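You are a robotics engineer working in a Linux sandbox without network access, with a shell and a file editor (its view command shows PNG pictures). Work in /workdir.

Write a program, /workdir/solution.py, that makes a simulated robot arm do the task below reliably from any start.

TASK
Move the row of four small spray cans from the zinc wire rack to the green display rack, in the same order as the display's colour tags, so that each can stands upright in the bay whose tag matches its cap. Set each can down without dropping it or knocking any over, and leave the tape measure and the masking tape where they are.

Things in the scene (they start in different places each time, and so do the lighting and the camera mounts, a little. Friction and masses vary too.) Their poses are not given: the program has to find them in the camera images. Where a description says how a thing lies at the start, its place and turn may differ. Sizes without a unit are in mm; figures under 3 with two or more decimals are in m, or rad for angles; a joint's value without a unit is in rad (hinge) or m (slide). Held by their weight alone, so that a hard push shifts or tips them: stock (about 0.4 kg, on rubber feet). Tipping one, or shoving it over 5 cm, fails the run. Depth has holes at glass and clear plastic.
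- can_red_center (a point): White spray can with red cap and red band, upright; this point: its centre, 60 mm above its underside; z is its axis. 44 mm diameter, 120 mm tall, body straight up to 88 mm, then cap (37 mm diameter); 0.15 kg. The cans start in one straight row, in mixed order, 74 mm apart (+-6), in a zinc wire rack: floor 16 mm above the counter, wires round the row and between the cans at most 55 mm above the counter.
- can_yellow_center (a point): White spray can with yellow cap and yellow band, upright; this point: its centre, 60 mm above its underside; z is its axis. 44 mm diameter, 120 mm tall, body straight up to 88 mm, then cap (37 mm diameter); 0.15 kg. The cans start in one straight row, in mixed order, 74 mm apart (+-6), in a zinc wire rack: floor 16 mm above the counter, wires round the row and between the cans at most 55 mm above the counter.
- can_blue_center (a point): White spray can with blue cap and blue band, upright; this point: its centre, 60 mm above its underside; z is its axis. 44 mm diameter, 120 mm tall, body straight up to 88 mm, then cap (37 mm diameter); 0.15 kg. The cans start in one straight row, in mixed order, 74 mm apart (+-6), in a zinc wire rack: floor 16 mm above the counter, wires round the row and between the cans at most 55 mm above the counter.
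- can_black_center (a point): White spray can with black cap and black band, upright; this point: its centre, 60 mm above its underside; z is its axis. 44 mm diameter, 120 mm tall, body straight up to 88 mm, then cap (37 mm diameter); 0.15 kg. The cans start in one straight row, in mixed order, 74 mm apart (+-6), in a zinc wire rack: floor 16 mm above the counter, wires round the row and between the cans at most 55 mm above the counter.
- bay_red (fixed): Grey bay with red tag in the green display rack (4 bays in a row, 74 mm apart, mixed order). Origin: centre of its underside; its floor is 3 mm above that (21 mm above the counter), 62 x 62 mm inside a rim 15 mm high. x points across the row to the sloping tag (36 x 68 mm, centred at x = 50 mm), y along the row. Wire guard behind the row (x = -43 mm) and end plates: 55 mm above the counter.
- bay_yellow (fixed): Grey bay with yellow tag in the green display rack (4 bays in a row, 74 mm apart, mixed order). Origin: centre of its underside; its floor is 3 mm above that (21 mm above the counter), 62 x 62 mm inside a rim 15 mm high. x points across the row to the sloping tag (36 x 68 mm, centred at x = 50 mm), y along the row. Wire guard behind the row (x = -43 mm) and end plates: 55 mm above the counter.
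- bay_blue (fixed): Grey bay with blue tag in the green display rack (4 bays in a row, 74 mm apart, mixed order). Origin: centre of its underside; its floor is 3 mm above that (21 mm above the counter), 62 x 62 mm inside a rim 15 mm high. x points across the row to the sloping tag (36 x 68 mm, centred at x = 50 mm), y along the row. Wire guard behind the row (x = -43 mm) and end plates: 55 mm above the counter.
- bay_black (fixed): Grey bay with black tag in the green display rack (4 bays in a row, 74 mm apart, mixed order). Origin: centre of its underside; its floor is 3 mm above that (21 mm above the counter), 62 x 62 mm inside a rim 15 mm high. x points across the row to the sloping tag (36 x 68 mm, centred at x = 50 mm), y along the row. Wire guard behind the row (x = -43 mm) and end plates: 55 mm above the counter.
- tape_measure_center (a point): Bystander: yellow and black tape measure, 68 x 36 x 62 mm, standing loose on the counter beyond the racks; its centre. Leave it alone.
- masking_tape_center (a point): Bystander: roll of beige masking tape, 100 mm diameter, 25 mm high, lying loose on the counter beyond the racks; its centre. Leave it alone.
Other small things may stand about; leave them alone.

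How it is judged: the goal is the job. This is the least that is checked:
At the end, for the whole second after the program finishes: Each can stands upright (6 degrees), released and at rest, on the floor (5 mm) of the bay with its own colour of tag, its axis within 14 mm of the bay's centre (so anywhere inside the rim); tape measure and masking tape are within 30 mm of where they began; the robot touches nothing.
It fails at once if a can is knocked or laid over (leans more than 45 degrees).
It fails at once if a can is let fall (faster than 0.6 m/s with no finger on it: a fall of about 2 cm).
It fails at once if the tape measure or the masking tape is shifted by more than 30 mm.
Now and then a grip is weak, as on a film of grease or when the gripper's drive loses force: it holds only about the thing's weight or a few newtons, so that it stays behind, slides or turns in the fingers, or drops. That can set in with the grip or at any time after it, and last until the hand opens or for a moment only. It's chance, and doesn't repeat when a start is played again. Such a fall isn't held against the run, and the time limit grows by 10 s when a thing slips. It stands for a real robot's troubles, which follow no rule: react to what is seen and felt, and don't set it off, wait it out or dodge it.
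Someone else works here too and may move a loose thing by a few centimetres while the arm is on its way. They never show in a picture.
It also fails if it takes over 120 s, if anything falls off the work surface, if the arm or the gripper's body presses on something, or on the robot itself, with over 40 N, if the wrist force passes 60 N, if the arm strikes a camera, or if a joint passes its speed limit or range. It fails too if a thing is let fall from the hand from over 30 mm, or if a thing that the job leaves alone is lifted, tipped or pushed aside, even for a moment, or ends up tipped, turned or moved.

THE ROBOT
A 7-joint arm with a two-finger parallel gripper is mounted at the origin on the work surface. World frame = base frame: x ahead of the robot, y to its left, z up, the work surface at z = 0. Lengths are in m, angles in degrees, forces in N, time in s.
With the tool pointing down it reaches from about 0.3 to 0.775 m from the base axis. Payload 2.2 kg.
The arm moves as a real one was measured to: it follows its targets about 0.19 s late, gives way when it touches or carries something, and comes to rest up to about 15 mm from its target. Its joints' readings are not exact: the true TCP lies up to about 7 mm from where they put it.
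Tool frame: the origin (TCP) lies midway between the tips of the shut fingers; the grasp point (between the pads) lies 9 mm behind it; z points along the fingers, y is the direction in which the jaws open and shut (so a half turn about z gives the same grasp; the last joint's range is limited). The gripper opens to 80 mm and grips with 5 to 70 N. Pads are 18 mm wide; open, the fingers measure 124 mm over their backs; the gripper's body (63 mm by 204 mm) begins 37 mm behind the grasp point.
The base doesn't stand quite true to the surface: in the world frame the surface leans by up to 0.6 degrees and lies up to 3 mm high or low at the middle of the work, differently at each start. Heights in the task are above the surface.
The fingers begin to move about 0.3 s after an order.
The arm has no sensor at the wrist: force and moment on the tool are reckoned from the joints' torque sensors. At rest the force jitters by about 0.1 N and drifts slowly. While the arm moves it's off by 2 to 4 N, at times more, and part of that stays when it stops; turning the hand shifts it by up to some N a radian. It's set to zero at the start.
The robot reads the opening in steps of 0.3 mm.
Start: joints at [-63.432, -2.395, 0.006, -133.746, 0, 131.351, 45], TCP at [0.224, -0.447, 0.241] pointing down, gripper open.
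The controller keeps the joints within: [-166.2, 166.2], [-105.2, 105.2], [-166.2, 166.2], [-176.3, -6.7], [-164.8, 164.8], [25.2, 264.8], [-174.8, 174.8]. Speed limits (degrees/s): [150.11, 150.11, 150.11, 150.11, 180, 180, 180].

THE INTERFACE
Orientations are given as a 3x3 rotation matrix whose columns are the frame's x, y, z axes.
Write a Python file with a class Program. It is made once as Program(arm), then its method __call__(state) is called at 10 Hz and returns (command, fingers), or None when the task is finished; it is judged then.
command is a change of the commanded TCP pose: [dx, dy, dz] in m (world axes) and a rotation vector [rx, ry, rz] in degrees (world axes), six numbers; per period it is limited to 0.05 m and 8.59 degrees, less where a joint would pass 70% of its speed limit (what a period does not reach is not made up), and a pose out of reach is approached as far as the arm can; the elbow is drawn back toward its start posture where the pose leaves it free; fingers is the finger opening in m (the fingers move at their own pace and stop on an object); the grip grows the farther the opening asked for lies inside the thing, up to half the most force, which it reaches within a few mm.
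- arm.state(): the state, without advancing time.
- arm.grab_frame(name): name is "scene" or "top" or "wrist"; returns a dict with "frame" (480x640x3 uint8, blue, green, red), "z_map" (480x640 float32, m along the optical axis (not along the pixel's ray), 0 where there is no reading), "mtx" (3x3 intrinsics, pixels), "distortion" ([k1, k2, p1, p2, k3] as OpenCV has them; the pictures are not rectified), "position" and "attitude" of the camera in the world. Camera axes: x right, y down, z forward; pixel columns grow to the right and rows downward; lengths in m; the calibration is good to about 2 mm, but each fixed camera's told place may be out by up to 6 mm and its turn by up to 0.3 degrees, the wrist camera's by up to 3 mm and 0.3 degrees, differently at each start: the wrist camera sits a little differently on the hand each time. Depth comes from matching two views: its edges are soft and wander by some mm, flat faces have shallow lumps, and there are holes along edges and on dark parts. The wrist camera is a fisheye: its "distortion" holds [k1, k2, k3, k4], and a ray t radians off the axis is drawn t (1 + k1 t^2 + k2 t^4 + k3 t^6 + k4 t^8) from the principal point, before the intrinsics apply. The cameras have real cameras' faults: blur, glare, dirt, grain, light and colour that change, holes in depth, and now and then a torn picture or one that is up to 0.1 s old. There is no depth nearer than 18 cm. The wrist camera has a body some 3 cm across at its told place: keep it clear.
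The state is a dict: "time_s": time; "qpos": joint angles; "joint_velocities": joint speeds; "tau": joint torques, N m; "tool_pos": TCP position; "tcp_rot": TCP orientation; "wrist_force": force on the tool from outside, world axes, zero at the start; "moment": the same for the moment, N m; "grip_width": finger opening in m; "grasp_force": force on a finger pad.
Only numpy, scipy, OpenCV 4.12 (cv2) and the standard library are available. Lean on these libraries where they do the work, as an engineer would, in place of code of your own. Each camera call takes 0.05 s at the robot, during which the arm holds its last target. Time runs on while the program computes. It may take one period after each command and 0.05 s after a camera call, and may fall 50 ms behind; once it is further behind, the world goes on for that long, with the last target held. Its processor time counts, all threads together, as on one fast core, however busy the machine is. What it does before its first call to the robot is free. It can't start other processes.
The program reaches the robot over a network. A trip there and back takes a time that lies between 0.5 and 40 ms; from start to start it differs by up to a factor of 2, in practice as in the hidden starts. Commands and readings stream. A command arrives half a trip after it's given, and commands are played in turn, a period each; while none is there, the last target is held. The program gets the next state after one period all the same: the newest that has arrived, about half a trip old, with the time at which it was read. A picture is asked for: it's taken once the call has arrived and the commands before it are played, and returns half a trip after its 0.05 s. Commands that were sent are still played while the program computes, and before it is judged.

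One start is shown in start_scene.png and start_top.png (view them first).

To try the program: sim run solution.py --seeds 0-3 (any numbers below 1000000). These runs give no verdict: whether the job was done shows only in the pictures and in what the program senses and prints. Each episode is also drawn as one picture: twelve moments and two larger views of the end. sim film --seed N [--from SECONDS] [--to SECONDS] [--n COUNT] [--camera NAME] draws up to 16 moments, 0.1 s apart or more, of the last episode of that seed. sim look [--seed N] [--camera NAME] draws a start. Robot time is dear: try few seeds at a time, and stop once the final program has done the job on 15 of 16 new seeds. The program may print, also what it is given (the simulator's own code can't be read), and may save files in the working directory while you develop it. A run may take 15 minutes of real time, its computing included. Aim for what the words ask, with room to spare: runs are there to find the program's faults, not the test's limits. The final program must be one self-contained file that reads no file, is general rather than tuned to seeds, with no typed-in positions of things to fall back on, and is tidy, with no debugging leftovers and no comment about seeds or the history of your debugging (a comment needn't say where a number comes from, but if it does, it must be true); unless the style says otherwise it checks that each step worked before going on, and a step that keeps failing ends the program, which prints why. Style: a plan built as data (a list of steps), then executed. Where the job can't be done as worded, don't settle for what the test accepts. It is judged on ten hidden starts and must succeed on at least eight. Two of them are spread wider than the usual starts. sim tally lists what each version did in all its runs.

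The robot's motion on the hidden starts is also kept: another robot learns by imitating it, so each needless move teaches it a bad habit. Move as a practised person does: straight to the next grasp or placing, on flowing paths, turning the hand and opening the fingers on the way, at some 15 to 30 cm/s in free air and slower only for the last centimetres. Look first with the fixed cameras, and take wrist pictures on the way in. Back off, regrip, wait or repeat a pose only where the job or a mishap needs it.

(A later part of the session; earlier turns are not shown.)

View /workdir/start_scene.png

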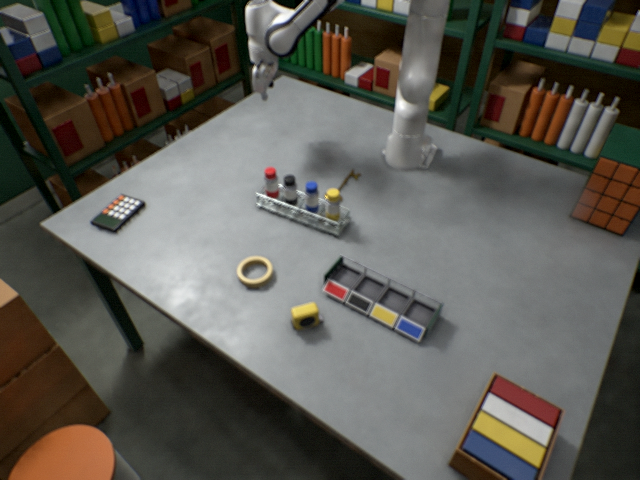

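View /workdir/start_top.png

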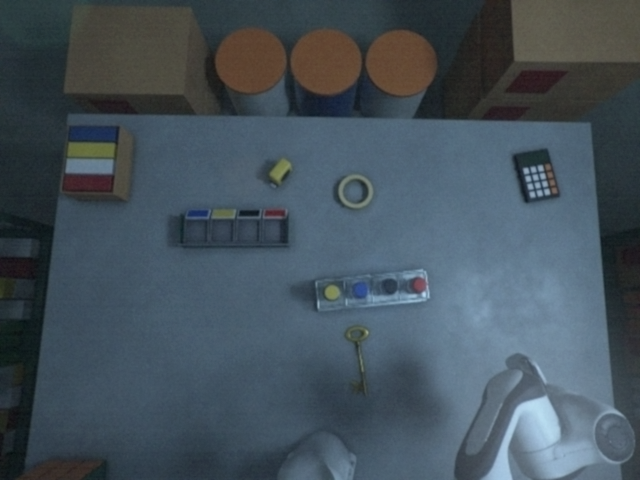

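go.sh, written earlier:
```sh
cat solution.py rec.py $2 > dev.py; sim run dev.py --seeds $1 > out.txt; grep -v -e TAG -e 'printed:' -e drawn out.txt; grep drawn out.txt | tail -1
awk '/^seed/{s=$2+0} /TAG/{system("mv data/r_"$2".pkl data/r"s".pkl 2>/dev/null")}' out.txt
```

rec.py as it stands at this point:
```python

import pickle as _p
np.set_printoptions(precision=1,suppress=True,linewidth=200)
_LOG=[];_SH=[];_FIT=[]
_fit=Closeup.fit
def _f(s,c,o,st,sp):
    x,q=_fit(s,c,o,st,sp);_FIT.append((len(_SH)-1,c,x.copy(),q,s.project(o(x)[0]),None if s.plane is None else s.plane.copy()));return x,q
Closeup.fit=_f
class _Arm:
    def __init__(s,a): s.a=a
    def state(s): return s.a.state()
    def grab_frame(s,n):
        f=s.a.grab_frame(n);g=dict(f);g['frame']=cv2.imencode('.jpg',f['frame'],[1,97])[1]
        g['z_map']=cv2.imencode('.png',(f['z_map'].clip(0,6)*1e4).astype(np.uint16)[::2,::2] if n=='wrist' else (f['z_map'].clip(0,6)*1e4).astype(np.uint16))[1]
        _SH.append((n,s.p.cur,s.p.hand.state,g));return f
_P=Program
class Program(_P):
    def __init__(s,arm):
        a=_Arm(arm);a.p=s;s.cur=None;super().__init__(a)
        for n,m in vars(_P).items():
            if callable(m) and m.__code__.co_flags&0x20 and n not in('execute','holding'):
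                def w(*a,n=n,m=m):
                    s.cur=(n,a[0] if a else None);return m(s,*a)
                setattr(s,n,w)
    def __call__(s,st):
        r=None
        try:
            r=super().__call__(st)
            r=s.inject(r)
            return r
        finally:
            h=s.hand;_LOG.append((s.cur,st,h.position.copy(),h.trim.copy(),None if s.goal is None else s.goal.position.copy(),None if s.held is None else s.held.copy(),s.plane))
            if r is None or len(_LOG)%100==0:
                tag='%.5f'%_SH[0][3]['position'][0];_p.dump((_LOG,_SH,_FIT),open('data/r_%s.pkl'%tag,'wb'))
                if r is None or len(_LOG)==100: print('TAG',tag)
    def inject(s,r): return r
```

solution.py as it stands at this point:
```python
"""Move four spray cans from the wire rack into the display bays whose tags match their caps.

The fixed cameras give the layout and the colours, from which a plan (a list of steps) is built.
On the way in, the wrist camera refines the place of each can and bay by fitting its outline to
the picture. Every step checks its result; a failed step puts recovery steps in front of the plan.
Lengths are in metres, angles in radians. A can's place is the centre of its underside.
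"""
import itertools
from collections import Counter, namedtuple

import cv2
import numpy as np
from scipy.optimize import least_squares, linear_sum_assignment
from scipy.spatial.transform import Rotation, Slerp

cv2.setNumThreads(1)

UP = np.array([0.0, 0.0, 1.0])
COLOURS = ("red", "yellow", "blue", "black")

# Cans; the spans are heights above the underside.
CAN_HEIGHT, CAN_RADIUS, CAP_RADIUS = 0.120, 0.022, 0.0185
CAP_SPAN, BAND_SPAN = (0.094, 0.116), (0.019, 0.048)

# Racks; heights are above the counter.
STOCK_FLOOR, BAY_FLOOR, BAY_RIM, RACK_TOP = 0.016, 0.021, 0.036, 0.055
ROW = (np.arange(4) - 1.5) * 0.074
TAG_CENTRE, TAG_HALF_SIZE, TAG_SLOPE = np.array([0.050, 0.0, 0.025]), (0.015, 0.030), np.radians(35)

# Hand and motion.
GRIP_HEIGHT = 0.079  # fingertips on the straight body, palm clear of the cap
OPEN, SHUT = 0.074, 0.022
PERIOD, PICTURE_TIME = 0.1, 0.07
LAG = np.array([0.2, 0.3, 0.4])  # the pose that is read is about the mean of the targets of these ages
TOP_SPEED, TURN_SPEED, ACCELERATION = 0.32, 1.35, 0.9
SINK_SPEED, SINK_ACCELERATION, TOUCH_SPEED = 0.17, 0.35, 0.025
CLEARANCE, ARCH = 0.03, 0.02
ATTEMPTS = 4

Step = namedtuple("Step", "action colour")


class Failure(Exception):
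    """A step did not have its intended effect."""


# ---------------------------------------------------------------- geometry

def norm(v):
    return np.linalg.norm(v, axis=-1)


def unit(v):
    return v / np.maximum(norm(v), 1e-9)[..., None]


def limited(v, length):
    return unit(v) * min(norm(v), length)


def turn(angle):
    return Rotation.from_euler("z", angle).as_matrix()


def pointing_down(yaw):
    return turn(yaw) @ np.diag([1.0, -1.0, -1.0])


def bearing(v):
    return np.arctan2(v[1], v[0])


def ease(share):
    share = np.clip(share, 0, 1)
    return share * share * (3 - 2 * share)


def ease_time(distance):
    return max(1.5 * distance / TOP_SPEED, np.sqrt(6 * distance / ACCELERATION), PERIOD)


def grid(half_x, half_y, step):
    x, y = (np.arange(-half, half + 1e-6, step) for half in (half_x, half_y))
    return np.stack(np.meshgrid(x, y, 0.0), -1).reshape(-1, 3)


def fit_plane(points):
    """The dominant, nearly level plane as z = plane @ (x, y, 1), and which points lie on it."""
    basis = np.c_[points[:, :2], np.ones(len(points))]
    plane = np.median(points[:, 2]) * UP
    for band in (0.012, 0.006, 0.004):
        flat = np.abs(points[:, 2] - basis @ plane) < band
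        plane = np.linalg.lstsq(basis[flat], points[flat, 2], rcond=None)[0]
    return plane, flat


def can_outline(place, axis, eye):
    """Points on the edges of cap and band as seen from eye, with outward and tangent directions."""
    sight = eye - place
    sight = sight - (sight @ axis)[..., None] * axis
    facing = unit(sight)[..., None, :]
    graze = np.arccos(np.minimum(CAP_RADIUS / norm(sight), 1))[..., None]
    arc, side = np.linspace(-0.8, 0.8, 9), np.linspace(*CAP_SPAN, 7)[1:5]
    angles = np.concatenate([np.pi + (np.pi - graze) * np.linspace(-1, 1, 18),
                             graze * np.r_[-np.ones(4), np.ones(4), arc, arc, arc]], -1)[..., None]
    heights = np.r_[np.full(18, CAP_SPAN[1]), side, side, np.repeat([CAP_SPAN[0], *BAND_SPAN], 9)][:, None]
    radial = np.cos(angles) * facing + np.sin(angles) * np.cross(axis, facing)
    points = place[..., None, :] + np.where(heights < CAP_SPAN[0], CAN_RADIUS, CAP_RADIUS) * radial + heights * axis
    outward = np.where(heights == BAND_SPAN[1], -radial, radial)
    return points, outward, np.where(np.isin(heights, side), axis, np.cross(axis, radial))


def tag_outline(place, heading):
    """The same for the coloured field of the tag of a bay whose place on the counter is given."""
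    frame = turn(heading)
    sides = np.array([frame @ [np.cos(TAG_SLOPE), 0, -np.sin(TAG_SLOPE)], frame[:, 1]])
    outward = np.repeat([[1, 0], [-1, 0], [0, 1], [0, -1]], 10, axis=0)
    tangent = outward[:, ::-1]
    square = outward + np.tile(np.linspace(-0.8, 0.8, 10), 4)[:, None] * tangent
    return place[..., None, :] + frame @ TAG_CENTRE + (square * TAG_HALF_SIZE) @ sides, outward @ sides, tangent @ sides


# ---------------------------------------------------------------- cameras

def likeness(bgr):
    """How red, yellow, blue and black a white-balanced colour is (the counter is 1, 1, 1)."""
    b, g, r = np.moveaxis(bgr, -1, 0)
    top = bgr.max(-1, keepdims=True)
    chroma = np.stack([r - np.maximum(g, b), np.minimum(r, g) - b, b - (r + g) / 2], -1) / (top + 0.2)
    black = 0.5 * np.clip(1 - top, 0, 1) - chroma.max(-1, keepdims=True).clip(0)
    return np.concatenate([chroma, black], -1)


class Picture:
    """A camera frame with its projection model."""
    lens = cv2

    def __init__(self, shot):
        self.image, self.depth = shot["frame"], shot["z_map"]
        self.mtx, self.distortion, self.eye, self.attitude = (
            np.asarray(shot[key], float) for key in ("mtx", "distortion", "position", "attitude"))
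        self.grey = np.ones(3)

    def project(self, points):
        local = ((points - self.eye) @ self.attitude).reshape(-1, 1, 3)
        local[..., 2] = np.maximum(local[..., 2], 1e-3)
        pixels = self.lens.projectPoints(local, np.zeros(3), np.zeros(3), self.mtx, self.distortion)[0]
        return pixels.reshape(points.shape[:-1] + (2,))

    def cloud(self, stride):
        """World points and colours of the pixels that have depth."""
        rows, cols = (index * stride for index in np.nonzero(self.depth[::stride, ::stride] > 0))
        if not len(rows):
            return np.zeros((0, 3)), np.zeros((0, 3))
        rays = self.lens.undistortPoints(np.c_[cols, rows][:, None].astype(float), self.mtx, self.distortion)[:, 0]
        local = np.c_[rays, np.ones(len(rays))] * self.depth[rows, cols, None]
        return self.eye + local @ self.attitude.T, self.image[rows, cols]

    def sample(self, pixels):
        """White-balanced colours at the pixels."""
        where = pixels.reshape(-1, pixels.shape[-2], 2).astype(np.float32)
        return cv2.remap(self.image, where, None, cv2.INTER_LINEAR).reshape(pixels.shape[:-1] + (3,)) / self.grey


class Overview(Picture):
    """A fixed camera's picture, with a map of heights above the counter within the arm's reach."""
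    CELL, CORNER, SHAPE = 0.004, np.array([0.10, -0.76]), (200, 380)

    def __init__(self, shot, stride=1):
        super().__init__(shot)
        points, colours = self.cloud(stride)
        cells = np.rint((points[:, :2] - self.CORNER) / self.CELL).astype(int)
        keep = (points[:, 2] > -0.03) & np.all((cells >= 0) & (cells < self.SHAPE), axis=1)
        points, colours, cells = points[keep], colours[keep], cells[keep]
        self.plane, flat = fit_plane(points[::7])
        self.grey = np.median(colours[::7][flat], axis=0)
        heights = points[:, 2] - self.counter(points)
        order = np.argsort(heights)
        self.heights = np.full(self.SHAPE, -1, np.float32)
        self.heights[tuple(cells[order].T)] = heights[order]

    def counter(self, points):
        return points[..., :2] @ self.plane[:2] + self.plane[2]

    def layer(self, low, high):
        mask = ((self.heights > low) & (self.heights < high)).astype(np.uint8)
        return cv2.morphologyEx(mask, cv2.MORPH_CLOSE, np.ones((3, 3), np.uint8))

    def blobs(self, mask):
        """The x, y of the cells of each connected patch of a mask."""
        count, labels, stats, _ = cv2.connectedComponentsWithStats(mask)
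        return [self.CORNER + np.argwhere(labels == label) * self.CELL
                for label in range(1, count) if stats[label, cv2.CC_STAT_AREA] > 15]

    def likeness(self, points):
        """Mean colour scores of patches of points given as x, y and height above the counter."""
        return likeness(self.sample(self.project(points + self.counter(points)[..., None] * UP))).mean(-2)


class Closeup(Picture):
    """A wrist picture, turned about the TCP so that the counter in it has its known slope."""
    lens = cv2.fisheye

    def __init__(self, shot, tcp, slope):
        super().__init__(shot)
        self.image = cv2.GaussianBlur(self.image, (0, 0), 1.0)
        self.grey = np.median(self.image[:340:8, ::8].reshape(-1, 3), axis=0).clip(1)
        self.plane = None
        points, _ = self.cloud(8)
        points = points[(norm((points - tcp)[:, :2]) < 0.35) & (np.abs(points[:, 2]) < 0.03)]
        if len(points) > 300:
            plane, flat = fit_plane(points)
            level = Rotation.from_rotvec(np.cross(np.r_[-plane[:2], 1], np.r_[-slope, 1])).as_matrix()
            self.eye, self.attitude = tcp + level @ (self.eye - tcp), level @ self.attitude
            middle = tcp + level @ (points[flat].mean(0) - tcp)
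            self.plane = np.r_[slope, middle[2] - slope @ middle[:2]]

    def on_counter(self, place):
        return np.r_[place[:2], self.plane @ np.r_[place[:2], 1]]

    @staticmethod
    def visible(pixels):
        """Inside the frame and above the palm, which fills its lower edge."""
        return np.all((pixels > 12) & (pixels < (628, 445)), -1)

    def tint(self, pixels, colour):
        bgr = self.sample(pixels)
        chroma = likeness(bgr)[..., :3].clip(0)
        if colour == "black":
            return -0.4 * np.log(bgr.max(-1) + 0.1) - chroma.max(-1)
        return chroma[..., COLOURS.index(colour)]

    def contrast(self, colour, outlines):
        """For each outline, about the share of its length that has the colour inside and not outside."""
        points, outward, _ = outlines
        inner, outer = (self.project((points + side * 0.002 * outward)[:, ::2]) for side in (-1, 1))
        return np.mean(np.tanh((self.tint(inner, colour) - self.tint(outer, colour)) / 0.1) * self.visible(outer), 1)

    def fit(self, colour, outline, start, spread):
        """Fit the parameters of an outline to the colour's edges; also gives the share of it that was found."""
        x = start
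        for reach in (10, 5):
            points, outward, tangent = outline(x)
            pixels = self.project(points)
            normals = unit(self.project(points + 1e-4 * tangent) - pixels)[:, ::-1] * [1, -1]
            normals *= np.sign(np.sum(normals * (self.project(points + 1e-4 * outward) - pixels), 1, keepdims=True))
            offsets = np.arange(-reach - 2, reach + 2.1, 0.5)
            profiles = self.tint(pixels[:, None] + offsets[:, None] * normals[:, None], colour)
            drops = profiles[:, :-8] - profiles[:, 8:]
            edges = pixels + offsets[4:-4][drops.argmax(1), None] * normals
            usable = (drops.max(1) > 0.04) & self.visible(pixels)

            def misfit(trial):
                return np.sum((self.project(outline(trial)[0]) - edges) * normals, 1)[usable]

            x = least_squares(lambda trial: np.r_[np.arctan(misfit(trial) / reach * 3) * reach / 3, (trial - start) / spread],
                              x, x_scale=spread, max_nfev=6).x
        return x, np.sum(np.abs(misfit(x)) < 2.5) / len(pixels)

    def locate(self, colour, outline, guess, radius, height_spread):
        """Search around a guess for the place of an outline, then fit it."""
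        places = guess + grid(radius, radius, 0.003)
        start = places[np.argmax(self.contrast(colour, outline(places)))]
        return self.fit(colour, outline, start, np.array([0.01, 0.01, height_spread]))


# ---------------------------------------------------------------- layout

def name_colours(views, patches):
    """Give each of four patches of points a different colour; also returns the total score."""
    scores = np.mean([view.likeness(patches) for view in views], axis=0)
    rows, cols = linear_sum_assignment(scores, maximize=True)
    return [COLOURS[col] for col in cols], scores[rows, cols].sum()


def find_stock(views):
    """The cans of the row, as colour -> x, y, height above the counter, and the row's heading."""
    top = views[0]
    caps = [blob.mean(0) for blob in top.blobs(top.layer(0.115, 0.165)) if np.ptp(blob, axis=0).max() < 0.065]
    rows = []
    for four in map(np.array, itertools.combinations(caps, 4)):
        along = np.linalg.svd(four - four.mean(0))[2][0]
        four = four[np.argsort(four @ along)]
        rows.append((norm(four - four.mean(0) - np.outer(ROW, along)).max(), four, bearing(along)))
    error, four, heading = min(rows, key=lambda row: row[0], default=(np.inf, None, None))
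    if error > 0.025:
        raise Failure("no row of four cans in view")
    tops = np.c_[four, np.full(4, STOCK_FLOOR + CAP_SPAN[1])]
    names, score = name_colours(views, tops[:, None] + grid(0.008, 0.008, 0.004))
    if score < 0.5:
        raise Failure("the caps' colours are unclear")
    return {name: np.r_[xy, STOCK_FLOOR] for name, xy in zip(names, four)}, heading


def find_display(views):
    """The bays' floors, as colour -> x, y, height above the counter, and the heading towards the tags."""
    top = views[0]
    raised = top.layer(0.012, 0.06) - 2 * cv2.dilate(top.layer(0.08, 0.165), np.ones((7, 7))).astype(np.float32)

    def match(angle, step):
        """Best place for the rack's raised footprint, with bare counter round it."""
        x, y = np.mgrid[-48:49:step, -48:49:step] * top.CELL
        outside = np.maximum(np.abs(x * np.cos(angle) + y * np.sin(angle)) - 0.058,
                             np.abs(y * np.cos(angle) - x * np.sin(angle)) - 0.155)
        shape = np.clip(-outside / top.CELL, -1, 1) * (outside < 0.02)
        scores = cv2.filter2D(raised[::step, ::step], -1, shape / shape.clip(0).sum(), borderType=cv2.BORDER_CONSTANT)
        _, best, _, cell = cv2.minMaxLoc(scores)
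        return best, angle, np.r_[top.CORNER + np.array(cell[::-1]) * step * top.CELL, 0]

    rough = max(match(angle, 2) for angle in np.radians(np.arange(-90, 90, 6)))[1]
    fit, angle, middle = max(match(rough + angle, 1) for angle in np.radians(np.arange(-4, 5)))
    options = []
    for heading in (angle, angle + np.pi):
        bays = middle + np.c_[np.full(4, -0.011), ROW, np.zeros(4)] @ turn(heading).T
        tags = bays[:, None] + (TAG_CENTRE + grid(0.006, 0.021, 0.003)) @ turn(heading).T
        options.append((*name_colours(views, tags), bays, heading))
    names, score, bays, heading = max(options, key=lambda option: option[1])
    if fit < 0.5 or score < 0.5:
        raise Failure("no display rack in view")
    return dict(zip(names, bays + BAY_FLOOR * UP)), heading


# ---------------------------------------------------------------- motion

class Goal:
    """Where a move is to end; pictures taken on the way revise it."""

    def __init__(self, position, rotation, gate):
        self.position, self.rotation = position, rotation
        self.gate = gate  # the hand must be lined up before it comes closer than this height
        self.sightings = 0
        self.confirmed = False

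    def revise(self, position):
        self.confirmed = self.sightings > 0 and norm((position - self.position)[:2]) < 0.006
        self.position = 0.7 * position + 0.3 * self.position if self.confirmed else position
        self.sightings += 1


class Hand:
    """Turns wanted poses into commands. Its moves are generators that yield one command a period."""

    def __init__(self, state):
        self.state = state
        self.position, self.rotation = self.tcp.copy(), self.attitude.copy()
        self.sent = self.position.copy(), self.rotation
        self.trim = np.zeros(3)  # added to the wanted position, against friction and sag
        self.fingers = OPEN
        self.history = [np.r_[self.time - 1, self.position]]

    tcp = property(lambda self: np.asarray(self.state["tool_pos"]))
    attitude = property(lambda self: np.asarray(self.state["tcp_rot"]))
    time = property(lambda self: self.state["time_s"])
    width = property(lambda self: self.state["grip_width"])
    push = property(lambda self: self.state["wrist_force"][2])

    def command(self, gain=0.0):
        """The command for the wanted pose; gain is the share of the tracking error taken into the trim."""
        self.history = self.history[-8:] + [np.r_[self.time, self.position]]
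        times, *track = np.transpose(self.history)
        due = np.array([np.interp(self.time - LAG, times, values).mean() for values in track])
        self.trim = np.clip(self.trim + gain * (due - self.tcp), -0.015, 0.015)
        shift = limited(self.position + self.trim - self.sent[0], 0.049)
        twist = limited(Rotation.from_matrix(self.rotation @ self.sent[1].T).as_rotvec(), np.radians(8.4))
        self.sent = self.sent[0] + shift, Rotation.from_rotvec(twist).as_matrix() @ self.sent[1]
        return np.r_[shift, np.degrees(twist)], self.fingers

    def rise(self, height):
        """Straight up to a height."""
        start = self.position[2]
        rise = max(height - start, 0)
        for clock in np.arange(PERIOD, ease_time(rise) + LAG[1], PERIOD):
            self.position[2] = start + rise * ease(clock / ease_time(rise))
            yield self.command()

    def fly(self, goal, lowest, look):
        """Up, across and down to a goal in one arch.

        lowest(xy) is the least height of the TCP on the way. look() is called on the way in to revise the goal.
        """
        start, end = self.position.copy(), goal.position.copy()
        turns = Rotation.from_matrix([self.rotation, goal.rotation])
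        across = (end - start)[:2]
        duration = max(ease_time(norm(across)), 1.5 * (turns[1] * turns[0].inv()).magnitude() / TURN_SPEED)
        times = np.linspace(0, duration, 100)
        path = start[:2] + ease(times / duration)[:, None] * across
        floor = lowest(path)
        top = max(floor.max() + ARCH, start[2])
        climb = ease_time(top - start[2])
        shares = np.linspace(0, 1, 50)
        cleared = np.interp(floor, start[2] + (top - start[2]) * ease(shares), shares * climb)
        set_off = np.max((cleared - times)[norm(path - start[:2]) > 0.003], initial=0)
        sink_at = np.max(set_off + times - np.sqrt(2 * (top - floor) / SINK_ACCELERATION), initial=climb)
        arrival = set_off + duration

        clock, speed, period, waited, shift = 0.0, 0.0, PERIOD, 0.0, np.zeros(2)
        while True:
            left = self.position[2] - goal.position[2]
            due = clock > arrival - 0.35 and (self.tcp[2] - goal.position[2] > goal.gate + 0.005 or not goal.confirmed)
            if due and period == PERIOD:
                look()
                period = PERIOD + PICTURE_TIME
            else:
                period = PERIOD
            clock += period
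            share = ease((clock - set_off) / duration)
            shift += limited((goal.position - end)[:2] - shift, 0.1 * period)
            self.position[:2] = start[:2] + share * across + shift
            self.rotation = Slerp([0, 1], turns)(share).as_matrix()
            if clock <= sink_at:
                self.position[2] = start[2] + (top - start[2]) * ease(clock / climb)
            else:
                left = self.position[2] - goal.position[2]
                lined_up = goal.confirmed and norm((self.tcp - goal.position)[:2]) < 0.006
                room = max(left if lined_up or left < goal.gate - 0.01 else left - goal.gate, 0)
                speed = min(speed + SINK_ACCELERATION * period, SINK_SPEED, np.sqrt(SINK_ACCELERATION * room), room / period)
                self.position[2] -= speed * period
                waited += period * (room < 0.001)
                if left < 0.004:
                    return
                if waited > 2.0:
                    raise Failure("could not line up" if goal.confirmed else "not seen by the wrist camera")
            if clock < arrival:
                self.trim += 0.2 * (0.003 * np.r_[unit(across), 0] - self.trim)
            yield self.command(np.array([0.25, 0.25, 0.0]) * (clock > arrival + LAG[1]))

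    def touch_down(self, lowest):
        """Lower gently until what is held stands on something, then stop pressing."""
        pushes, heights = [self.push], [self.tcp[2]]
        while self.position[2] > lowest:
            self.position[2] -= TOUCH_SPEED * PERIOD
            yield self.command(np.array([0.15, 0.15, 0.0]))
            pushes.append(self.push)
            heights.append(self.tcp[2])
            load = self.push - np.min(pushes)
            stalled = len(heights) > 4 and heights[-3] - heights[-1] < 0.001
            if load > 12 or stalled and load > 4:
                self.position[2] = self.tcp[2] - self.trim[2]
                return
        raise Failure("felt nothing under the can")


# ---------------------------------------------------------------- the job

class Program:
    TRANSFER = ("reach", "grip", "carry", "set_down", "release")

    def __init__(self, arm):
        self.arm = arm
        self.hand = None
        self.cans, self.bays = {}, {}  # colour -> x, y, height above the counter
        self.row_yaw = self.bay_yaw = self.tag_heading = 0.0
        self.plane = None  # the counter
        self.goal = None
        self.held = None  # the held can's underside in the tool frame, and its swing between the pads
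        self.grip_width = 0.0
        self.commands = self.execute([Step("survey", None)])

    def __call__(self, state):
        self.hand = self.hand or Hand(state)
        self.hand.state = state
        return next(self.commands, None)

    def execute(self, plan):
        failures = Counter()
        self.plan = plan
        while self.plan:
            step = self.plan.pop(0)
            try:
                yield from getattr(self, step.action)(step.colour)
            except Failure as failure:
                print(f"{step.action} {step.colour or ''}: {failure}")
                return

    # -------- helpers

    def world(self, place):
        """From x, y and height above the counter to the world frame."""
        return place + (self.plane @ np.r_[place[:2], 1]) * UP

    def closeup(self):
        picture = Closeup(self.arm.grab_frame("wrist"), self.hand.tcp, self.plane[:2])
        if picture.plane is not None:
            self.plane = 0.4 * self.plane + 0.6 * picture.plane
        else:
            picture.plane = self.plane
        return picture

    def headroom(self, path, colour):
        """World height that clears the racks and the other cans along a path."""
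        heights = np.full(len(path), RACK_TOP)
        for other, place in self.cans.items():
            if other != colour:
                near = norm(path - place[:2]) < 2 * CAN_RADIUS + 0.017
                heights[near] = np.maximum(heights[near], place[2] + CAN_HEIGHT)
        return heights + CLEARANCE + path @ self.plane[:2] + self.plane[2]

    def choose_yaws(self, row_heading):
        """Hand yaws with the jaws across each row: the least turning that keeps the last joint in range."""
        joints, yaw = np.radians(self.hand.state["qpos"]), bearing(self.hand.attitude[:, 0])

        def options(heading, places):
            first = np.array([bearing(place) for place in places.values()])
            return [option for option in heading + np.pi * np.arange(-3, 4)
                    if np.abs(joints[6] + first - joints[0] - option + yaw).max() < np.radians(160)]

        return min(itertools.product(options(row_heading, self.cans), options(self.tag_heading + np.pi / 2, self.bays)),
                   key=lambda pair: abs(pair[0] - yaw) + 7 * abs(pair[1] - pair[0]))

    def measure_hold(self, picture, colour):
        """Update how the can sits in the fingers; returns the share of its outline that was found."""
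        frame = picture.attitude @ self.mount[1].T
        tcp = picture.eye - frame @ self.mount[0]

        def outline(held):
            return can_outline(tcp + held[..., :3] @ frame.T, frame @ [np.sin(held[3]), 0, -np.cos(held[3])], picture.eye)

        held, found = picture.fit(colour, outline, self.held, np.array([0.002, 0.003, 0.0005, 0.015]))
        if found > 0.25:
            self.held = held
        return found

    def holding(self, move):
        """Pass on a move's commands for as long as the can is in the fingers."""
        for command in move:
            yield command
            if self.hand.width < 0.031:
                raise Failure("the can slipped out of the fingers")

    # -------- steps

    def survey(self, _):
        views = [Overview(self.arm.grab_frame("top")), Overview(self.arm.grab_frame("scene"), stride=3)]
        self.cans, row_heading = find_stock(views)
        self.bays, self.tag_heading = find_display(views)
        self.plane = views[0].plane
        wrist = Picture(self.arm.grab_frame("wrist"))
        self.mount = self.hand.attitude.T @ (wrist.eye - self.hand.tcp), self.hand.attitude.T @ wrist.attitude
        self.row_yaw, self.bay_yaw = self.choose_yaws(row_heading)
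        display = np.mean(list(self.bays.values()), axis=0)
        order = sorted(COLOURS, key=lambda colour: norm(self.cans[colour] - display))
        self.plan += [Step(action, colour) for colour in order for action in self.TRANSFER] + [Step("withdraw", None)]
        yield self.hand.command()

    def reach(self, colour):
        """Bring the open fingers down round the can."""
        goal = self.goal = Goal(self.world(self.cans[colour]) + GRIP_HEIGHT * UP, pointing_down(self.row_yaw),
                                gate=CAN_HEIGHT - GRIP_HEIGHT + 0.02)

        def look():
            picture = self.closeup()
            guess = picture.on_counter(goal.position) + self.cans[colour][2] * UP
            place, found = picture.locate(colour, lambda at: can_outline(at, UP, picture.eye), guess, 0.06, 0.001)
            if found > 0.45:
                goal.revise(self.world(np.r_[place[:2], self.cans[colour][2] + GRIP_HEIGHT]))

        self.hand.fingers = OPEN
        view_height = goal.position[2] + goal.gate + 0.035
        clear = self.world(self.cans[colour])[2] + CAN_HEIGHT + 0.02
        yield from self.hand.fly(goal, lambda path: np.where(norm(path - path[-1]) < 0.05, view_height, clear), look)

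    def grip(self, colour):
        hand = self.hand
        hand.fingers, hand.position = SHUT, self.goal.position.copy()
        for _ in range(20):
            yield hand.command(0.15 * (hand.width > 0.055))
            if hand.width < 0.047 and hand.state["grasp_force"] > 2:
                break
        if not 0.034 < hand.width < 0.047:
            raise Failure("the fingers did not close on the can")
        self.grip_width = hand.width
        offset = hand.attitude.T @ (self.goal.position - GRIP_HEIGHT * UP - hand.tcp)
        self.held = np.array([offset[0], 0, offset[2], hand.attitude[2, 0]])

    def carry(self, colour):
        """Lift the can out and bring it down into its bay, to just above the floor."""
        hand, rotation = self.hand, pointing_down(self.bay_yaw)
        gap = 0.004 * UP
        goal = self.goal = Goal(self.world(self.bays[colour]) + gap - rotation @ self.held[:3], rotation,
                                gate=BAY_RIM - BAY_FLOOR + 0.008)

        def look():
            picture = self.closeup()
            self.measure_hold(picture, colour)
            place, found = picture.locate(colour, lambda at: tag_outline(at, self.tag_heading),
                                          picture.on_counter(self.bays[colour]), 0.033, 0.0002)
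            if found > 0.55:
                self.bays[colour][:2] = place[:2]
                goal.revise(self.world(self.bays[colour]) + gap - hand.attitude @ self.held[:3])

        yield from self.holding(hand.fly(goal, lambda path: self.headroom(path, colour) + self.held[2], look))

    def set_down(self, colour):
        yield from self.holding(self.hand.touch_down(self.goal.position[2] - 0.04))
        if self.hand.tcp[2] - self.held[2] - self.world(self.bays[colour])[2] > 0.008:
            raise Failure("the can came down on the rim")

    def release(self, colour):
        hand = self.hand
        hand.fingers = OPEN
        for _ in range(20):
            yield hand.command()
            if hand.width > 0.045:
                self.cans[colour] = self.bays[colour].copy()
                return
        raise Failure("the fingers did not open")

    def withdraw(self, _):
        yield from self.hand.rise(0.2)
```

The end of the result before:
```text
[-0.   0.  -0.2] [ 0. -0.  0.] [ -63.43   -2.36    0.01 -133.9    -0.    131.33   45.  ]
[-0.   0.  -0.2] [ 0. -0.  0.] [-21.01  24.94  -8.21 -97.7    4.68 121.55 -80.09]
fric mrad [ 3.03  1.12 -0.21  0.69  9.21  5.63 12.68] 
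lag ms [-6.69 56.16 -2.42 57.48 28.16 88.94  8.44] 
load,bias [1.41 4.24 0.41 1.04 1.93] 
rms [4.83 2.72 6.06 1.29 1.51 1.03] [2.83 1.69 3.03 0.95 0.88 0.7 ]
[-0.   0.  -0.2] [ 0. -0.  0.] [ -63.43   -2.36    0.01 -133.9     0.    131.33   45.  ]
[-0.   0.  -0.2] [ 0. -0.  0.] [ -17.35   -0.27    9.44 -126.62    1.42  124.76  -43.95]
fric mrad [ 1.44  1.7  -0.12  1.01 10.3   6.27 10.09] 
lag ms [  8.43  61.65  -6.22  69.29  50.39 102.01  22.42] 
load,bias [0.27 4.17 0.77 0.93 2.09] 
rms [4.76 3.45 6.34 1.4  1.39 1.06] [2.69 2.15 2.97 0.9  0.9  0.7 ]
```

```bash
cd /workdir; python3 - <<'E'
s=open('solution.py').read()
s=s[:s.index('    def rise(self, height):')]+'''    def halt(self):
        """Take back the part of the move that the arm has not yet made."""
        self.position = self.tcp.copy()

    def glide(self, position, rotation):
        """A straight move that ends when the arm has about arrived."""
        start, turns = self.position.copy(), Rotation.from_matrix([self.rotation, rotation])
        duration = max(ease_time(norm(position - start)), turn_time(turns))
        for clock in np.arange(PERIOD, duration + LAG[1], PERIOD):
            share = ease(clock / duration)
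            self.position = start + share * (position - start)
            self.rotation = Slerp([0, 1], turns)(share).as_matrix()
            self.lean(unit(position - start))
            yield self.command()

    def fly(self, goal, lowest, look):
        """Up, across and down to a goal in one arch.

        lowest(path) gives the least heights of the TCP; look() is called on the way in to revise the goal.
        """
        start, end = self.position.copy(), goal.position.copy()
        turns = Rotation.from_matrix([self.rotation, goal.rotation])
        across = (end - start)[:2]
        duration = max(ease_time(norm(across)), turn_time(turns))

        # The crossing starts, and the descent after it, as early as the least heights allow.
        times, shares = np.linspace(0, duration, 100), np.linspace(0, 1, 100)
        path = start[:2] + ease(shares)[:, None] * across
        floor = lowest(path)
        top = max(floor.max() + ARCH, start[2])
        climb = ease_time(top - start[2])
        cleared = np.interp(floor, start[2] + (top - start[2]) * ease(shares), shares * climb)
        set_off = np.max((cleared - times)[norm(path - start[:2]) > 0.003], initial=0)
        sink_at = np.max(set_off + times - np.sqrt(2 * (top - floor) / SINK_ACCELERATION), initial=climb)
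        arrival = set_off + duration

        clock = speed = waited = 0.0
        period, shift, pushes = PERIOD, np.zeros(2), []
        while True:
            outside = self.tcp[2] - goal.position[2] > goal.gate
            if period == PERIOD and clock > arrival - 0.35 and (outside or not goal.confirmed):
                look()
                period = PERIOD + PICTURE_TIME
            else:
                period = PERIOD
            clock += period
            share = ease((clock - set_off) / duration)
            shift += limited((goal.position - end)[:2] - shift, 0.1 * period)
            self.position[:2] = start[:2] + share * across + shift
            self.rotation = Slerp([0, 1], turns)(share).as_matrix()
            pushes = pushes[-8:] + [self.push]
            if clock <= sink_at:
                self.position[2] = start[2] + (top - start[2]) * ease(clock / climb)
            else:
                left = self.position[2] - goal.position[2]
                entered = left < goal.gate - 0.01
                if self.push - np.median(pushes) > 9 or entered and not goal.confirmed:
                    self.halt()
                    raise Failure("touched something on the way down" if goal.confirmed else "the goal has moved")
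                if waited > 2.0:
                    raise Failure("could not line up" if goal.confirmed else "not seen by the wrist camera")
                if left < 0.004:
                    return
                lined_up = goal.confirmed and norm((self.tcp - goal.position)[:2]) < goal.play
                room = max(left if lined_up or entered else left - goal.gate, 0)
                speed = min(speed + SINK_ACCELERATION * period, SINK_SPEED, np.sqrt(SINK_ACCELERATION * room), room / period)
                self.position[2] -= speed * period
                waited += period * (room < 0.001)
            settling = clock > arrival + LAG[1] and clock > sink_at + LAG[2]
            if not settling:
                self.lean(np.r_[unit(across), 1 if clock < climb else -1 if clock > sink_at - LAG[1] else 0])
            yield self.command(np.array([0.2, 0.2, 0.0]) * settling)

    def touch_down(self, lowest):
        """Lower gently until what is held stands on something, then stop pressing."""
        pushes, heights = [self.push], [self.tcp[2]]
        while self.position[2] > lowest:
            self.position[2] -= TOUCH_SPEED * PERIOD
            yield self.command(np.array([0.15, 0.15, 0.0]))
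            pushes.append(self.push)
            heights.append(self.tcp[2])
            load = self.push - np.min(pushes)
            stalled = len(heights) > 4 and heights[-3] - heights[-1] < 0.001
            if load > 9 or stalled and load > 4:
                self.position[2] = self.tcp[2]
                return
        raise Failure("felt nothing under the can")


# ---------------------------------------------------------------- the job

def steps(colour, *actions):
    return [Step(action, colour) for action in actions]


class Program:
    DELIVER = ("carry", "set_down", "release")
    TRANSFER = ("reach", "grip") + DELIVER

    def __init__(self, arm):
        self.arm = arm
        self.hand = None
        self.cans, self.bays = {}, {}  # colour -> x, y, height above the counter
        self.stock = set(COLOURS)  # the cans that are still in the wire rack
        self.row_yaw = self.bay_yaw = self.tag_heading = 0.0
        self.plane = None  # of the counter
        self.mount = None  # the wrist camera's position and attitude in the tool frame
        self.goal = None
        self.held = None  # the held can's place in the tool frame, and its swing between the pads
        self.grip_width = 0.0
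        self.plan = steps(None, "survey")
        self.commands = self.execute()

    def __call__(self, state):
        self.hand = self.hand or Hand(state)
        self.hand.state = state
        return next(self.commands, None)

    def execute(self):
        failures = Counter()
        while self.plan:
            step = self.plan.pop(0)
            try:
                yield from getattr(self, step.action)(step.colour)
            except Failure as failure:
                print(f"{self.hand.time:.1f} s, {step.action} {step.colour or 'all'}: {failure}")
                failures[step] += 1
                if failures[step] >= ATTEMPTS:
                    print(f"Stopping with the job unfinished: this step failed {ATTEMPTS} times.")
                    return
                rest = [later for later in self.plan if step.colour is None or later.colour != step.colour]
                self.plan = self.recovery(step, failure) + rest
        print("All four cans stand in their bays.")

    def recovery(self, step, failure):
        """The steps that replace what was left to do with the can of a failed step."""
        if step.colour is None or step.action == "find":
            return [step]
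        if isinstance(failure, Sliding):
            return steps(step.colour, "put_back", "let_go", "find")
        if step.action in ("carry", "set_down") and self.hand.width > EMPTY:
            return steps(step.colour, *self.DELIVER)
        return steps(step.colour, "let_go", "find")

    # -------- helpers

    def world(self, place):
        """From x, y and height above the counter to the world frame."""
        return place + (self.plane @ np.r_[place[:2], 1]) * UP

    def closeup(self):
        picture = Closeup(self.arm.grab_frame("wrist"), self.hand.tcp, self.plane)
        self.plane = 0.3 * self.plane + 0.7 * picture.plane
        return picture

    def headroom(self, path, colour):
        """World heights that clear the racks and the other cans along a path."""
        heights = np.full(len(path), RACK_TOP)
        for other, place in self.cans.items():
            if other != colour:
                near = norm(path - place[:2]) < 2 * CAN_RADIUS + 0.017
                heights[near] = np.maximum(heights[near], place[2] + CAN_HEIGHT)
        return heights + CLEARANCE + path @ self.plane[:2] + self.plane[2]

    def see_can(self, picture, colour, guess):
        """The place of a can that stands near a guess, and the share of its outline that was found."""
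        place, found = picture.locate(colour, lambda at: can_outline(at, UP, picture.eye),
                                      picture.on_counter(guess) + guess[2] * UP, 0.06, 0.001)
        return np.r_[place[:2], guess[2]], found

    def see_bay(self, picture, colour):
        """Correct the display's place by a bay's tag; returns whether the tag was seen."""
        place, found = picture.locate(colour, lambda at: tag_outline(at, self.tag_heading),
                                      picture.on_counter(self.bays[colour]), 0.033, 0.0002)
        if found > 0.55:
            shift = (place - self.bays[colour])[:2]
            for bay in self.bays.values():
                bay[:2] += shift
        return found > 0.55

    def see_hold(self, picture, colour):
        """Update how the can sits between the fingers; returns its place in the world, or None if it isn't there."""
        frame = picture.attitude @ self.mount[1].T
        tcp = picture.eye - frame @ self.mount[0]

        def outline(place, swing):
            return can_outline(tcp + place @ frame.T, frame @ [np.sin(swing), 0, -np.cos(swing)], picture.eye)

        # It may have slid or swung; a clearly better match than the last known pose is believed.
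        start, best = self.held, picture.contrast(colour, outline(self.held[None, :3], self.held[3]))[0] + 0.08
        pivot = self.held[0] + self.held[2] * np.tan(self.held[3])
        hangs = np.arange(0.074, CAN_HEIGHT, 0.002)
        for swing in np.radians(np.arange(-20, 21, 2)):
            places = np.c_[pivot - hangs * np.tan(swing), np.full(len(hangs), self.held[1]), hangs]
            scores = picture.contrast(colour, outline(places, swing))
            if scores.max() > best:
                start, best = np.r_[places[scores.argmax()], swing], scores.max()
        held, found = picture.fit(colour, lambda x: outline(x[:3], x[3]), start, np.array([0.001, 0.003, 0.001, 0.015]))
        if found < 0.2:
            return None
        self.held = held
        return tcp + frame @ held[:3]

    def in_bay(self, place, colour):
        """Whether a can at a place in the world stands on the floor of its bay."""
        miss = place - self.world(self.bays[colour])
        return norm(miss[:2]) < 0.011 and abs(miss[2]) < 0.008

    def holding(self, move, origin=None):
        """Pass on a move's commands while the can is in the fingers, and firmly so when over its origin."""
        hand = self.hand
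        for command in move:
            yield command
            if origin is not None and hand.width < self.grip_width - 0.002 and norm((hand.tcp - origin)[:2]) < 0.008:
                hand.position[:2] = origin[:2]
                raise Sliding("the can slides in the fingers")
            if hand.width < EMPTY:
                raise Failure("the can slipped out of the fingers")

    def open_fingers(self):
        self.hand.fingers = OPEN
        for _ in range(20):
            if self.hand.width > 2 * CAN_RADIUS + 0.001:
                return
            yield self.hand.command()
        raise Failure("the fingers did not open")

    # -------- steps

    def survey(self, _):
        """Find cans and bays with the fixed cameras and plan the job, the can nearest the display first."""
        yield self.hand.command()
        views = [Overview(self.arm.grab_frame("top")), Overview(self.arm.grab_frame("scene"), stride=3)]
        wrist = Picture(self.arm.grab_frame("wrist"))
        self.mount = self.hand.attitude.T @ (wrist.eye - self.hand.tcp), self.hand.attitude.T @ wrist.attitude
        self.plane = views[0].plane
        self.cans, row_heading = find_stock(views)
        self.bays, self.tag_heading = find_display(views)
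        self.row_yaw, self.bay_yaw = min(
            itertools.product(self.hand.yaws(row_heading, self.cans.values()),
                              self.hand.yaws(self.tag_heading + np.pi / 2, self.bays.values())),
            key=lambda yaws: abs(yaws[0] - bearing(self.hand.attitude[:, 0])) + 7 * abs(yaws[1] - yaws[0]))
        display = np.mean(list(self.bays.values()), axis=0)
        for colour in sorted(COLOURS, key=lambda name: norm(self.cans[name] - display)):
            self.plan += steps(colour, *self.TRANSFER)
        self.plan += steps(None, "withdraw")

    def reach(self, colour):
        """Bring the open fingers down round the can."""
        can = self.cans[colour]
        goal = self.goal = Goal(self.world(can) + GRIP_HEIGHT * UP, pointing_down(self.row_yaw),
                                gate=CAN_HEIGHT - GRIP_HEIGHT + 0.015, play=0.010)

        def look():
            place, found = self.see_can(self.closeup(), colour, can)
            if found > 0.45:
                shift = place - can
                for name in self.stock if colour in self.stock else [colour]:
                    self.cans[name] += shift
                goal.revise(self.world(can) + GRIP_HEIGHT * UP)

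        over_caps = self.world(np.r_[can[:2], BAY_FLOOR + CAN_HEIGHT + 0.02])[2]
        yield from self.hand.fly(goal, lambda path: over_caps + 0.035 * (norm(path - path[-1]) < 0.05), look)

    def grip(self, colour):
        hand = self.hand
        hand.fingers, hand.position = SHUT, self.goal.position.copy()
        for _ in range(15):
            yield hand.command(0.15 * (hand.width > 0.055))
            if hand.width < EMPTY or hand.width < 0.045 and hand.state["grasp_force"] > 2:
                break
        if not EMPTY < hand.width < 0.047:
            raise Failure("the fingers did not close on the can")
        self.grip_width = min(hand.width, 2 * CAN_RADIUS - 0.001)
        offset = hand.attitude.T @ (self.goal.position - GRIP_HEIGHT * UP - hand.tcp)
        sideways = 0 if self.held is None else self.held[1]  # the jaws centre every can alike
        self.held = np.array([offset[0], sideways, offset[2], hand.attitude[2, 0]])

    def carry(self, colour):
        """Lift the can out and bring it down into its bay, to just above the floor."""
        hand, rotation, gap = self.hand, pointing_down(self.bay_yaw), 0.006 * UP
        goal = self.goal = Goal(self.world(self.bays[colour]) + gap - rotation @ self.held[:3], rotation,
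                                gate=BAY_RIM - BAY_FLOOR + 0.004, play=0.007)

        def look():
            picture = self.closeup()
            self.see_hold(picture, colour)
            if self.see_bay(picture, colour):
                goal.revise(self.world(self.bays[colour]) + gap - hand.attitude @ self.held[:3])

        self.stock.discard(colour)
        flight = hand.fly(goal, lambda path: self.headroom(path, colour) + self.held[2], look)
        yield from self.holding(flight, origin=self.cans[colour])

    def set_down(self, colour):
        yield from self.holding(self.hand.touch_down(self.goal.position[2] - 0.06))
        if not self.in_bay(self.hand.tcp + self.hand.attitude @ self.held[:3], colour):
            place = self.see_hold(self.closeup(), colour)
            if place is None or not self.in_bay(place, colour):
                raise Failure("the can did not come down on the bay's floor")

    def release(self, colour):
        yield from self.open_fingers()
        picture = self.closeup()
        self.see_bay(picture, colour)
        place = self.see_hold(picture, colour)
        self.cans[colour] = self.bays[colour].copy()
        if place is None or not self.in_bay(place, colour):
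            raise Failure("the can does not stand in its bay")

    def withdraw(self, _):
        """Rise until the fingers are well clear of the caps."""
        hand = self.hand
        height = self.world(np.r_[hand.position[:2], BAY_FLOOR + CAN_HEIGHT + 0.06])[2]
        yield from hand.glide(np.r_[hand.position[:2], max(height, hand.position[2])], hand.rotation)

    # -------- steps after a mishap

    def put_back(self, colour):
        """Lower a sliding can to where it stood."""
        hand = self.hand
        floor = self.world(self.cans[colour])[2]
        hand.position[2] = min(hand.position[2], floor + CAN_HEIGHT)
        for _ in LAG:
            yield hand.command()
        for command in hand.touch_down(floor + GRIP_HEIGHT - 0.02):
            if hand.width < EMPTY:
                return
            yield command

    def let_go(self, colour):
        yield from self.open_fingers()
        yield from self.withdraw(colour)

    def find(self, colour):
        """Look for a can that is not where it should be, and plan its way to its bay."""
        yield self.hand.command()
        picture = self.closeup()
        place, found = max((self.see_can(picture, colour, np.r_[self.hand.tcp[:2], floor])
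                            for floor in (0, STOCK_FLOOR, BAY_FLOOR)), key=lambda sighting: sighting[1])
        if found < 0.5:
            self.arm.grab_frame("top")
            raise Failure("the can is nowhere to be seen")
        self.cans[colour] = place
        if not self.in_bay(self.world(place), colour):
            self.plan[:0] = steps(colour, *self.TRANSFER)
'''
s=s.replace('''class Failure(Exception):
    """A step did not have its intended effect."""
''','''class Failure(Exception):
    """A step did not have its intended effect."""


class Sliding(Failure):
    """The can slides in the fingers while it is still over the place it was taken from."""
''')
s=s.replace('''def grid(''','''def turn_time(turns):
    return 1.5 * (turns[1] * turns[0].inv()).magnitude() / TURN_SPEED


def grid(''')
s=s.replace("OPEN, SHUT = 0.074, 0.022","OPEN, SHUT, EMPTY = 0.074, 0.022, 0.031  # openings; narrower than EMPTY there is no can in the fingers")
s=s.replace('''    def __init__(self, position, rotation, gate):
        self.position, self.rotation = position, rotation
        self.gate = gate  # the hand must be lined up before it comes closer than this height''','''    def __init__(self, position, rotation, gate, play):
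        self.position, self.rotation = position, rotation
        self.gate, self.play = gate, play  # below the gate's height over the goal, only this much sideways play''')
s=s.replace('''    def halt(self):''','''    def lean(self, direction):
        """Draw the trim towards what friction calls for: the arm stops short, and strays outward as it rises."""
        outward = unit(self.position * [1, 1, 0])
        self.trim += 0.5 * (0.003 * direction * [1, 1, 0] + (0.002 - 0.004 * direction[2]) * outward - self.trim)

    def yaws(self, heading, places):
        """The yaws along a heading, either way round, that keep the last joint in range at all the places."""
        joints, bearings = np.radians(self.state["qpos"]), np.array([bearing(place) for place in places])
        last = joints[6] - joints[0] + bearings + bearing(self.attitude[:, 0])
        return [yaw for yaw in heading + np.pi * np.arange(-3, 4) if np.abs(last - yaw).max() < np.radians(160)]

    def halt(self):''')
s=s.replace("self.lean(np.r_[unit(across), 1","self.lean(np.r_[unit(across) * (clock > set_off), 1")
s=s.replace("def __init__(self, shot, tcp, slope):","def __init__(self, shot, tcp, counter):").replace("        self.plane = None\n        points, _","        self.plane, slope = counter, counter[:2]\n        points, _")
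open('solution.py','w').write(s)
E
sed -i "s/('execute','holding')/('execute','holding','open_fingers')/" rec.py
bash go.sh 3-8; python3 an.py sum 3 4 5 6 7 8
```

```text
seed 3: ran (37.08 s, 0.56 s of it while the program computed)
  peaks (forces smoothed over 0.04 s; joint_speed as a share of its limit): {'wrist_N': 7.76, 'joint_speed': 0.32}
    26.5 s, carry black: the goal has moved
    29.5 s, set_down black: the can did not come down on the bay's floor
    33.3 s, release black: the can does not stand in its bay
    34.4 s, find black: the can is nowhere to be seen
    34.8 s, find black: the can is nowhere to be seen
    35.2 s, find black: the can is nowhere to be seen
    35.5 s, find black: the can is nowhere to be seen
    Stopping with the job unfinished: this step failed 4 times.
seed 4: ran (38.78 s, 0.07 s of it while the program computed)
  peaks (forces smoothed over 0.04 s; joint_speed as a share of its limit): {'wrist_N': 5.56, 'joint_speed': 0.27}
    All four cans stand in their bays.
seed 5: ran (29.29 s, 0.52 s of it while the program computed)
  peaks (forces smoothed over 0.04 s; joint_speed as a share of its limit): {'wrist_N': 7.33, 'joint_speed': 0.27}
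    25.4 s, release black: the can does not stand in its bay
    26.6 s, find black: the can is nowhere to be seen
    27.0 s, find black: the can is nowhere to be seen
    27.4 s, find black: the can is nowhere to be seen
    27.7 s, find black: the can is nowhere to be seen
    Stopping with the job unfinished: this step failed 4 times.
seed 6: ran (37.63 s, 0.07 s of it while the program computed)
  peaks (forces smoothed over 0.04 s; joint_speed as a share of its limit): {'wrist_N': 7.77, 'joint_speed': 0.26}
    All four cans stand in their bays.
seed 7: ran (37.66 s, 0.07 s of it while the program computed)
  peaks (forces smoothed over 0.04 s; joint_speed as a share of its limit): {'wrist_N': 7.46, 'joint_speed': 0.3}
    23.3 s, set_down black: the can did not come down on the bay's floor
    All four cans stand in their bays.
seed 8: ran (43.22 s, 0.23 s of it while the program computed)
  peaks (forces smoothed over 0.04 s; joint_speed as a share of its limit): {'wrist_N': 7.09, 'joint_speed': 0.23}
    5.4 s, carry red: the can slides in the fingers
    32.5 s, reach black: the goal has moved
    All four cans stand in their bays.
6 run
seed 8 drawn, picture: /workdir/pics/film_18_8.png
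seed 3
  grip     blue   4.9 [1.3 0.1 0.3] w42.9 f35 [-1.6  0.  79.3  1.1] [81, 64, 90] []
  set_down blue   8.9 [ 1.4 -0.8 -3.9] w42.9 f35 [-0.1 -0.8 78.2  0.9] [75, 100, 100] [49, 52, 52]
  grip     yellow 14.1 [ 1.5 -0.7 -0.4] w43.2 f35 [ 0.1 -1.5 78.6  0.5] [75, 75, 100] []
  set_down yellow 18.1 [ 1.2 -0.1 -3.4] w43.2 f35 [ 0.7 -1.2 76.6  1.2] [75, 100, 100] [43, 47, 47]
  grip     black  23.2 [ 1.3 -0.3 -0.8] w43.2 f35 [-0.7 -2.  78.2  0.7] [54, 62, 83] []
  set_down black  29.5 [  0.4  -0.4 -27.3] w43.2 f35 [-40.    1.3 107.6  19.9] [75, 75, 100, 100, 75, 100, 75, 92, 85, 100, 100, 100] [35, 52, 41, 28, 47, 32, 37, 41, 43, 37, 37, 43]
  set_down black  32.9 [ 1.3  0.2 -9.2] w43.2 f35 [-13.7   2.1  93.5   9.2] [75, 75, 100, 100, 75, 100, 75, 92, 85, 100, 100, 100] [35, 52, 41, 28, 47, 32, 37, 41, 43, 37, 37, 43]
seed 4
  grip     black  5.3 [ 3.2 -0.5 -2.3] w43.2 f35 [-1.8  0.  76.7  0.5] [43, 75, 67, 77] []
  set_down black  8.7 [ 0.9  0.2 -7. ] w43.2 f35 [ 0.2 -0.6 77.3 -1.3] [90, 80, 100] [47, 54, 56]
  grip     blue   12.8 [ 0.7 -0.4 -1.1] w43.2 f35 [-0.6  0.2 77.9  0. ] [69, 84, 81] []
  set_down blue   16.6 [ 0.9 -0.7 -6.9] w43.2 f35 [ 1.6 -0.5 78.8 -1.4] [77, 100, 100, 100] [43, 43, 41, 49]
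  grip     yellow 21.2 [ 1.2 -0.3 -1.4] w43.2 f35 [-0.8 -0.3 77.6  0.2] [73, 90, 94] []
  set_down yellow 25.7 [ 1.8  0.8 -4.8] w43.2 f35 [ 0.3 -0.1 76.4 -0.3] [75, 100, 100, 100] [47, 45, 43, 45]
  grip     red    31.3 [ 1.3 -0.4 -1.9] w43.2 f35 [-1.4 -0.1 77.1  0.6] [71, 84, 92] []
  set_down red    35.9 [ 0.8  0.3 -6.2] w43.2 f35 [ 0.2 -0.1 77.1 -0.6] [80, 100, 100, 100] [47, 49, 41, 50]
seed 5
  grip     red    4.9 [ 2.5 -0.5 -2.7] w43.2 f35 [-0.6  0.  76.3  0.8] [69, 94, 96, 90] []
  set_down red    8.7 [ 1.2 -0.3 -5.6] w43.2 f35 [ 0.5 -0.2 76.6  0.3] [80, 100, 100] [50, 52, 50]
  grip     yellow 13.6 [ 2.1 -0.2 -0.5] w43.2 f35 [ 0.3 -0.7 78.5 -0. ] [79, 98, 90] []
  set_down yellow 16.6 [ 1.   1.8 -4.4] w43.2 f35 [ 1.2 -0.6 76.7  0.4] [65, 100, 100] [47, 50, 52]
  grip     black  20.8 [ 2.4 -0.4 -0.8] w43.2 f35 [ 0.1 -1.6 78.2  0.2] [62, 69, 79] []
  set_down black  25.0 [ 1.9  0.7 -5.3] w43.2 f35 [-11.4  -2.3  89.5   9.3] [75, 92, 100, 100] [39, 37, 35, 45]
seed 6
  grip     red    4.9 [ 2.3 -0.6 -3. ] w43.2 f35 [-1.7  0.  76.   0.4] [83, 71, 94] []
  set_down red    8.5 [ 1.2 -0.1 -6.3] w43.2 f35 [-0.9  0.4 75.5 -0.8] [100, 100, 100] [56, 58, 56]
  grip     yellow 12.5 [ 0.7 -0.3 -1.1] w43.2 f35 [-0.3  2.6 77.9 -0.1] [69, 84, 92] []
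  set_down yellow 16.2 [ 1.  -0.8 -5.3] w43.2 f35 [-0.4  0.8 76.9 -0.5] [75, 100, 100, 100] [45, 43, 43, 43]
  grip     black  20.9 [ 1.9  0.4 -1.3] w43.2 f35 [-0.3  0.3 77.7  0.1] [69, 81, 79] []
  set_down black  25.6 [  2.4   0.3 -10.2] w43.2 f35 [-0.  -0.7 81.4 -2.4] [85, 87, 100, 100] [33, 35, 41, 45]
  grip     blue   30.9 [ 2.   0.4 -1.6] w43.2 f35 [-0.8 -0.3 77.4  0.4] [88, 88, 84] []
  set_down blue   34.7 [ 1.  -0.  -6.2] w43.2 f35 [-0.6  0.8 77.  -0.5] [75, 100, 100] [47, 43, 43]
seed 7
  grip     blue   4.1 [ 2.5 -0.6 -3.3] w43.2 f35 [-0.5  0.  75.7 -0.2] [62, 92, 92, 84] []
  set_down blue   7.0 [ 2.3 -1.  -6.4] w43.2 f35 [ 0.5 -1.  75.9 -1. ] [55, 85, 75] [41, 35, 37]
  grip     red    10.6 [-0.   0.6 -1.6] w43.2 f35 [-0.1 -0.8 77.3  0.6] [58, 71, 98, 90] []
  set_down red    14.0 [ 1.   0.3 -5.8] w43.2 f35 [-0.6 -1.1 77.  -0. ] [75, 100, 100, 100, 100] [45, 45, 41, 43, 39]
  grip     black  18.6 [-1.3  0.9 -1.5] w43.2 f35 [ 0.6 -0.3 77.4  0.3] [50, 52, 73, 86] []
  set_down black  23.3 [  1.4   0.5 -26.3] w43.2 f35 [-11.6  -1.6  92.1   7.6] [100, 100, 100, 62, 70, 80, 100] [33, 37, 37, 33, 33, 35, 32]
  set_down black  25.9 [  0.2   1.4 -12.6] w43.2 f35 [-13.4  -3.3  94.7   8.2] [100, 100, 100, 62, 70, 80, 100] [33, 37, 37, 33, 33, 35, 32]
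  grip     yellow 30.7 [ 2.6 -0.8 -1.6] w43.2 f35 [-0.8 -2.2 77.5 -0.1] [58, 83, 92] []
  set_down yellow 34.8 [ 0.5  0.4 -4.6] w43.2 f35 [-1.2 -1.3 75.9 -0.3] [77, 100, 100, 100] [45, 41, 45, 41]
seed 8
  grip     red    4.9 [ 2.4  0.5 -2.2] w43.2 f35 [-0.8  0.  76.8  0.5] [66, 66, 88, 86, 96, 96, 92, 88, 84] []
  grip     red    9.4 [2.1 0.6 0.3] w42.9 f35 [-0.6  0.  79.3  0.2] [66, 66, 88, 86, 96, 96, 92, 88, 84] []
  set_down red    13.2 [ 2.  -1.1 -6.5] w42.9 f35 [-0.1 -2.5 79.4  0.1] [57, 100, 100] [54, 54, 52]
  grip     yellow 17.8 [2.3 0.5 0.5] w42.9 f35 [-0.5 -3.3 79.5  0.2] [64, 69, 94, 88] []
  set_down yellow 20.9 [ 2.4 -0.8 -5.1] w42.9 f35 [ 0.5 -2.6 78.3  0.8] [20, 90, 100, 100] [50, 50, 50, 49]
  grip     blue   24.9 [2.9 1.2 0.1] w43.2 f35 [-1.1 -2.3 79.1  0.2] [47, 43, 81, 69] []
  set_down blue   28.9 [ 1.7 -1.1 -6.5] w42.9 f35 [ 0.3 -2.7 79.2  0. ] [55, 97, 100, 100] [49, 45, 45, 45]
  grip     black  35.5 [1.5 0.6 0.1] w43.2 f35 [-0.1 -1.9 79.1 -0.2] [49, 79, 49, 81, 83, 79, 81, 88] []
  set_down black  40.3 [ 0.8 -0.1 -7.7] w42.9 f35 [ 0.5 -2.7 80.5 -0.4] [45, 65, 100, 72, 100, 100] [43, 37, 43, 43, 37, 43]
```

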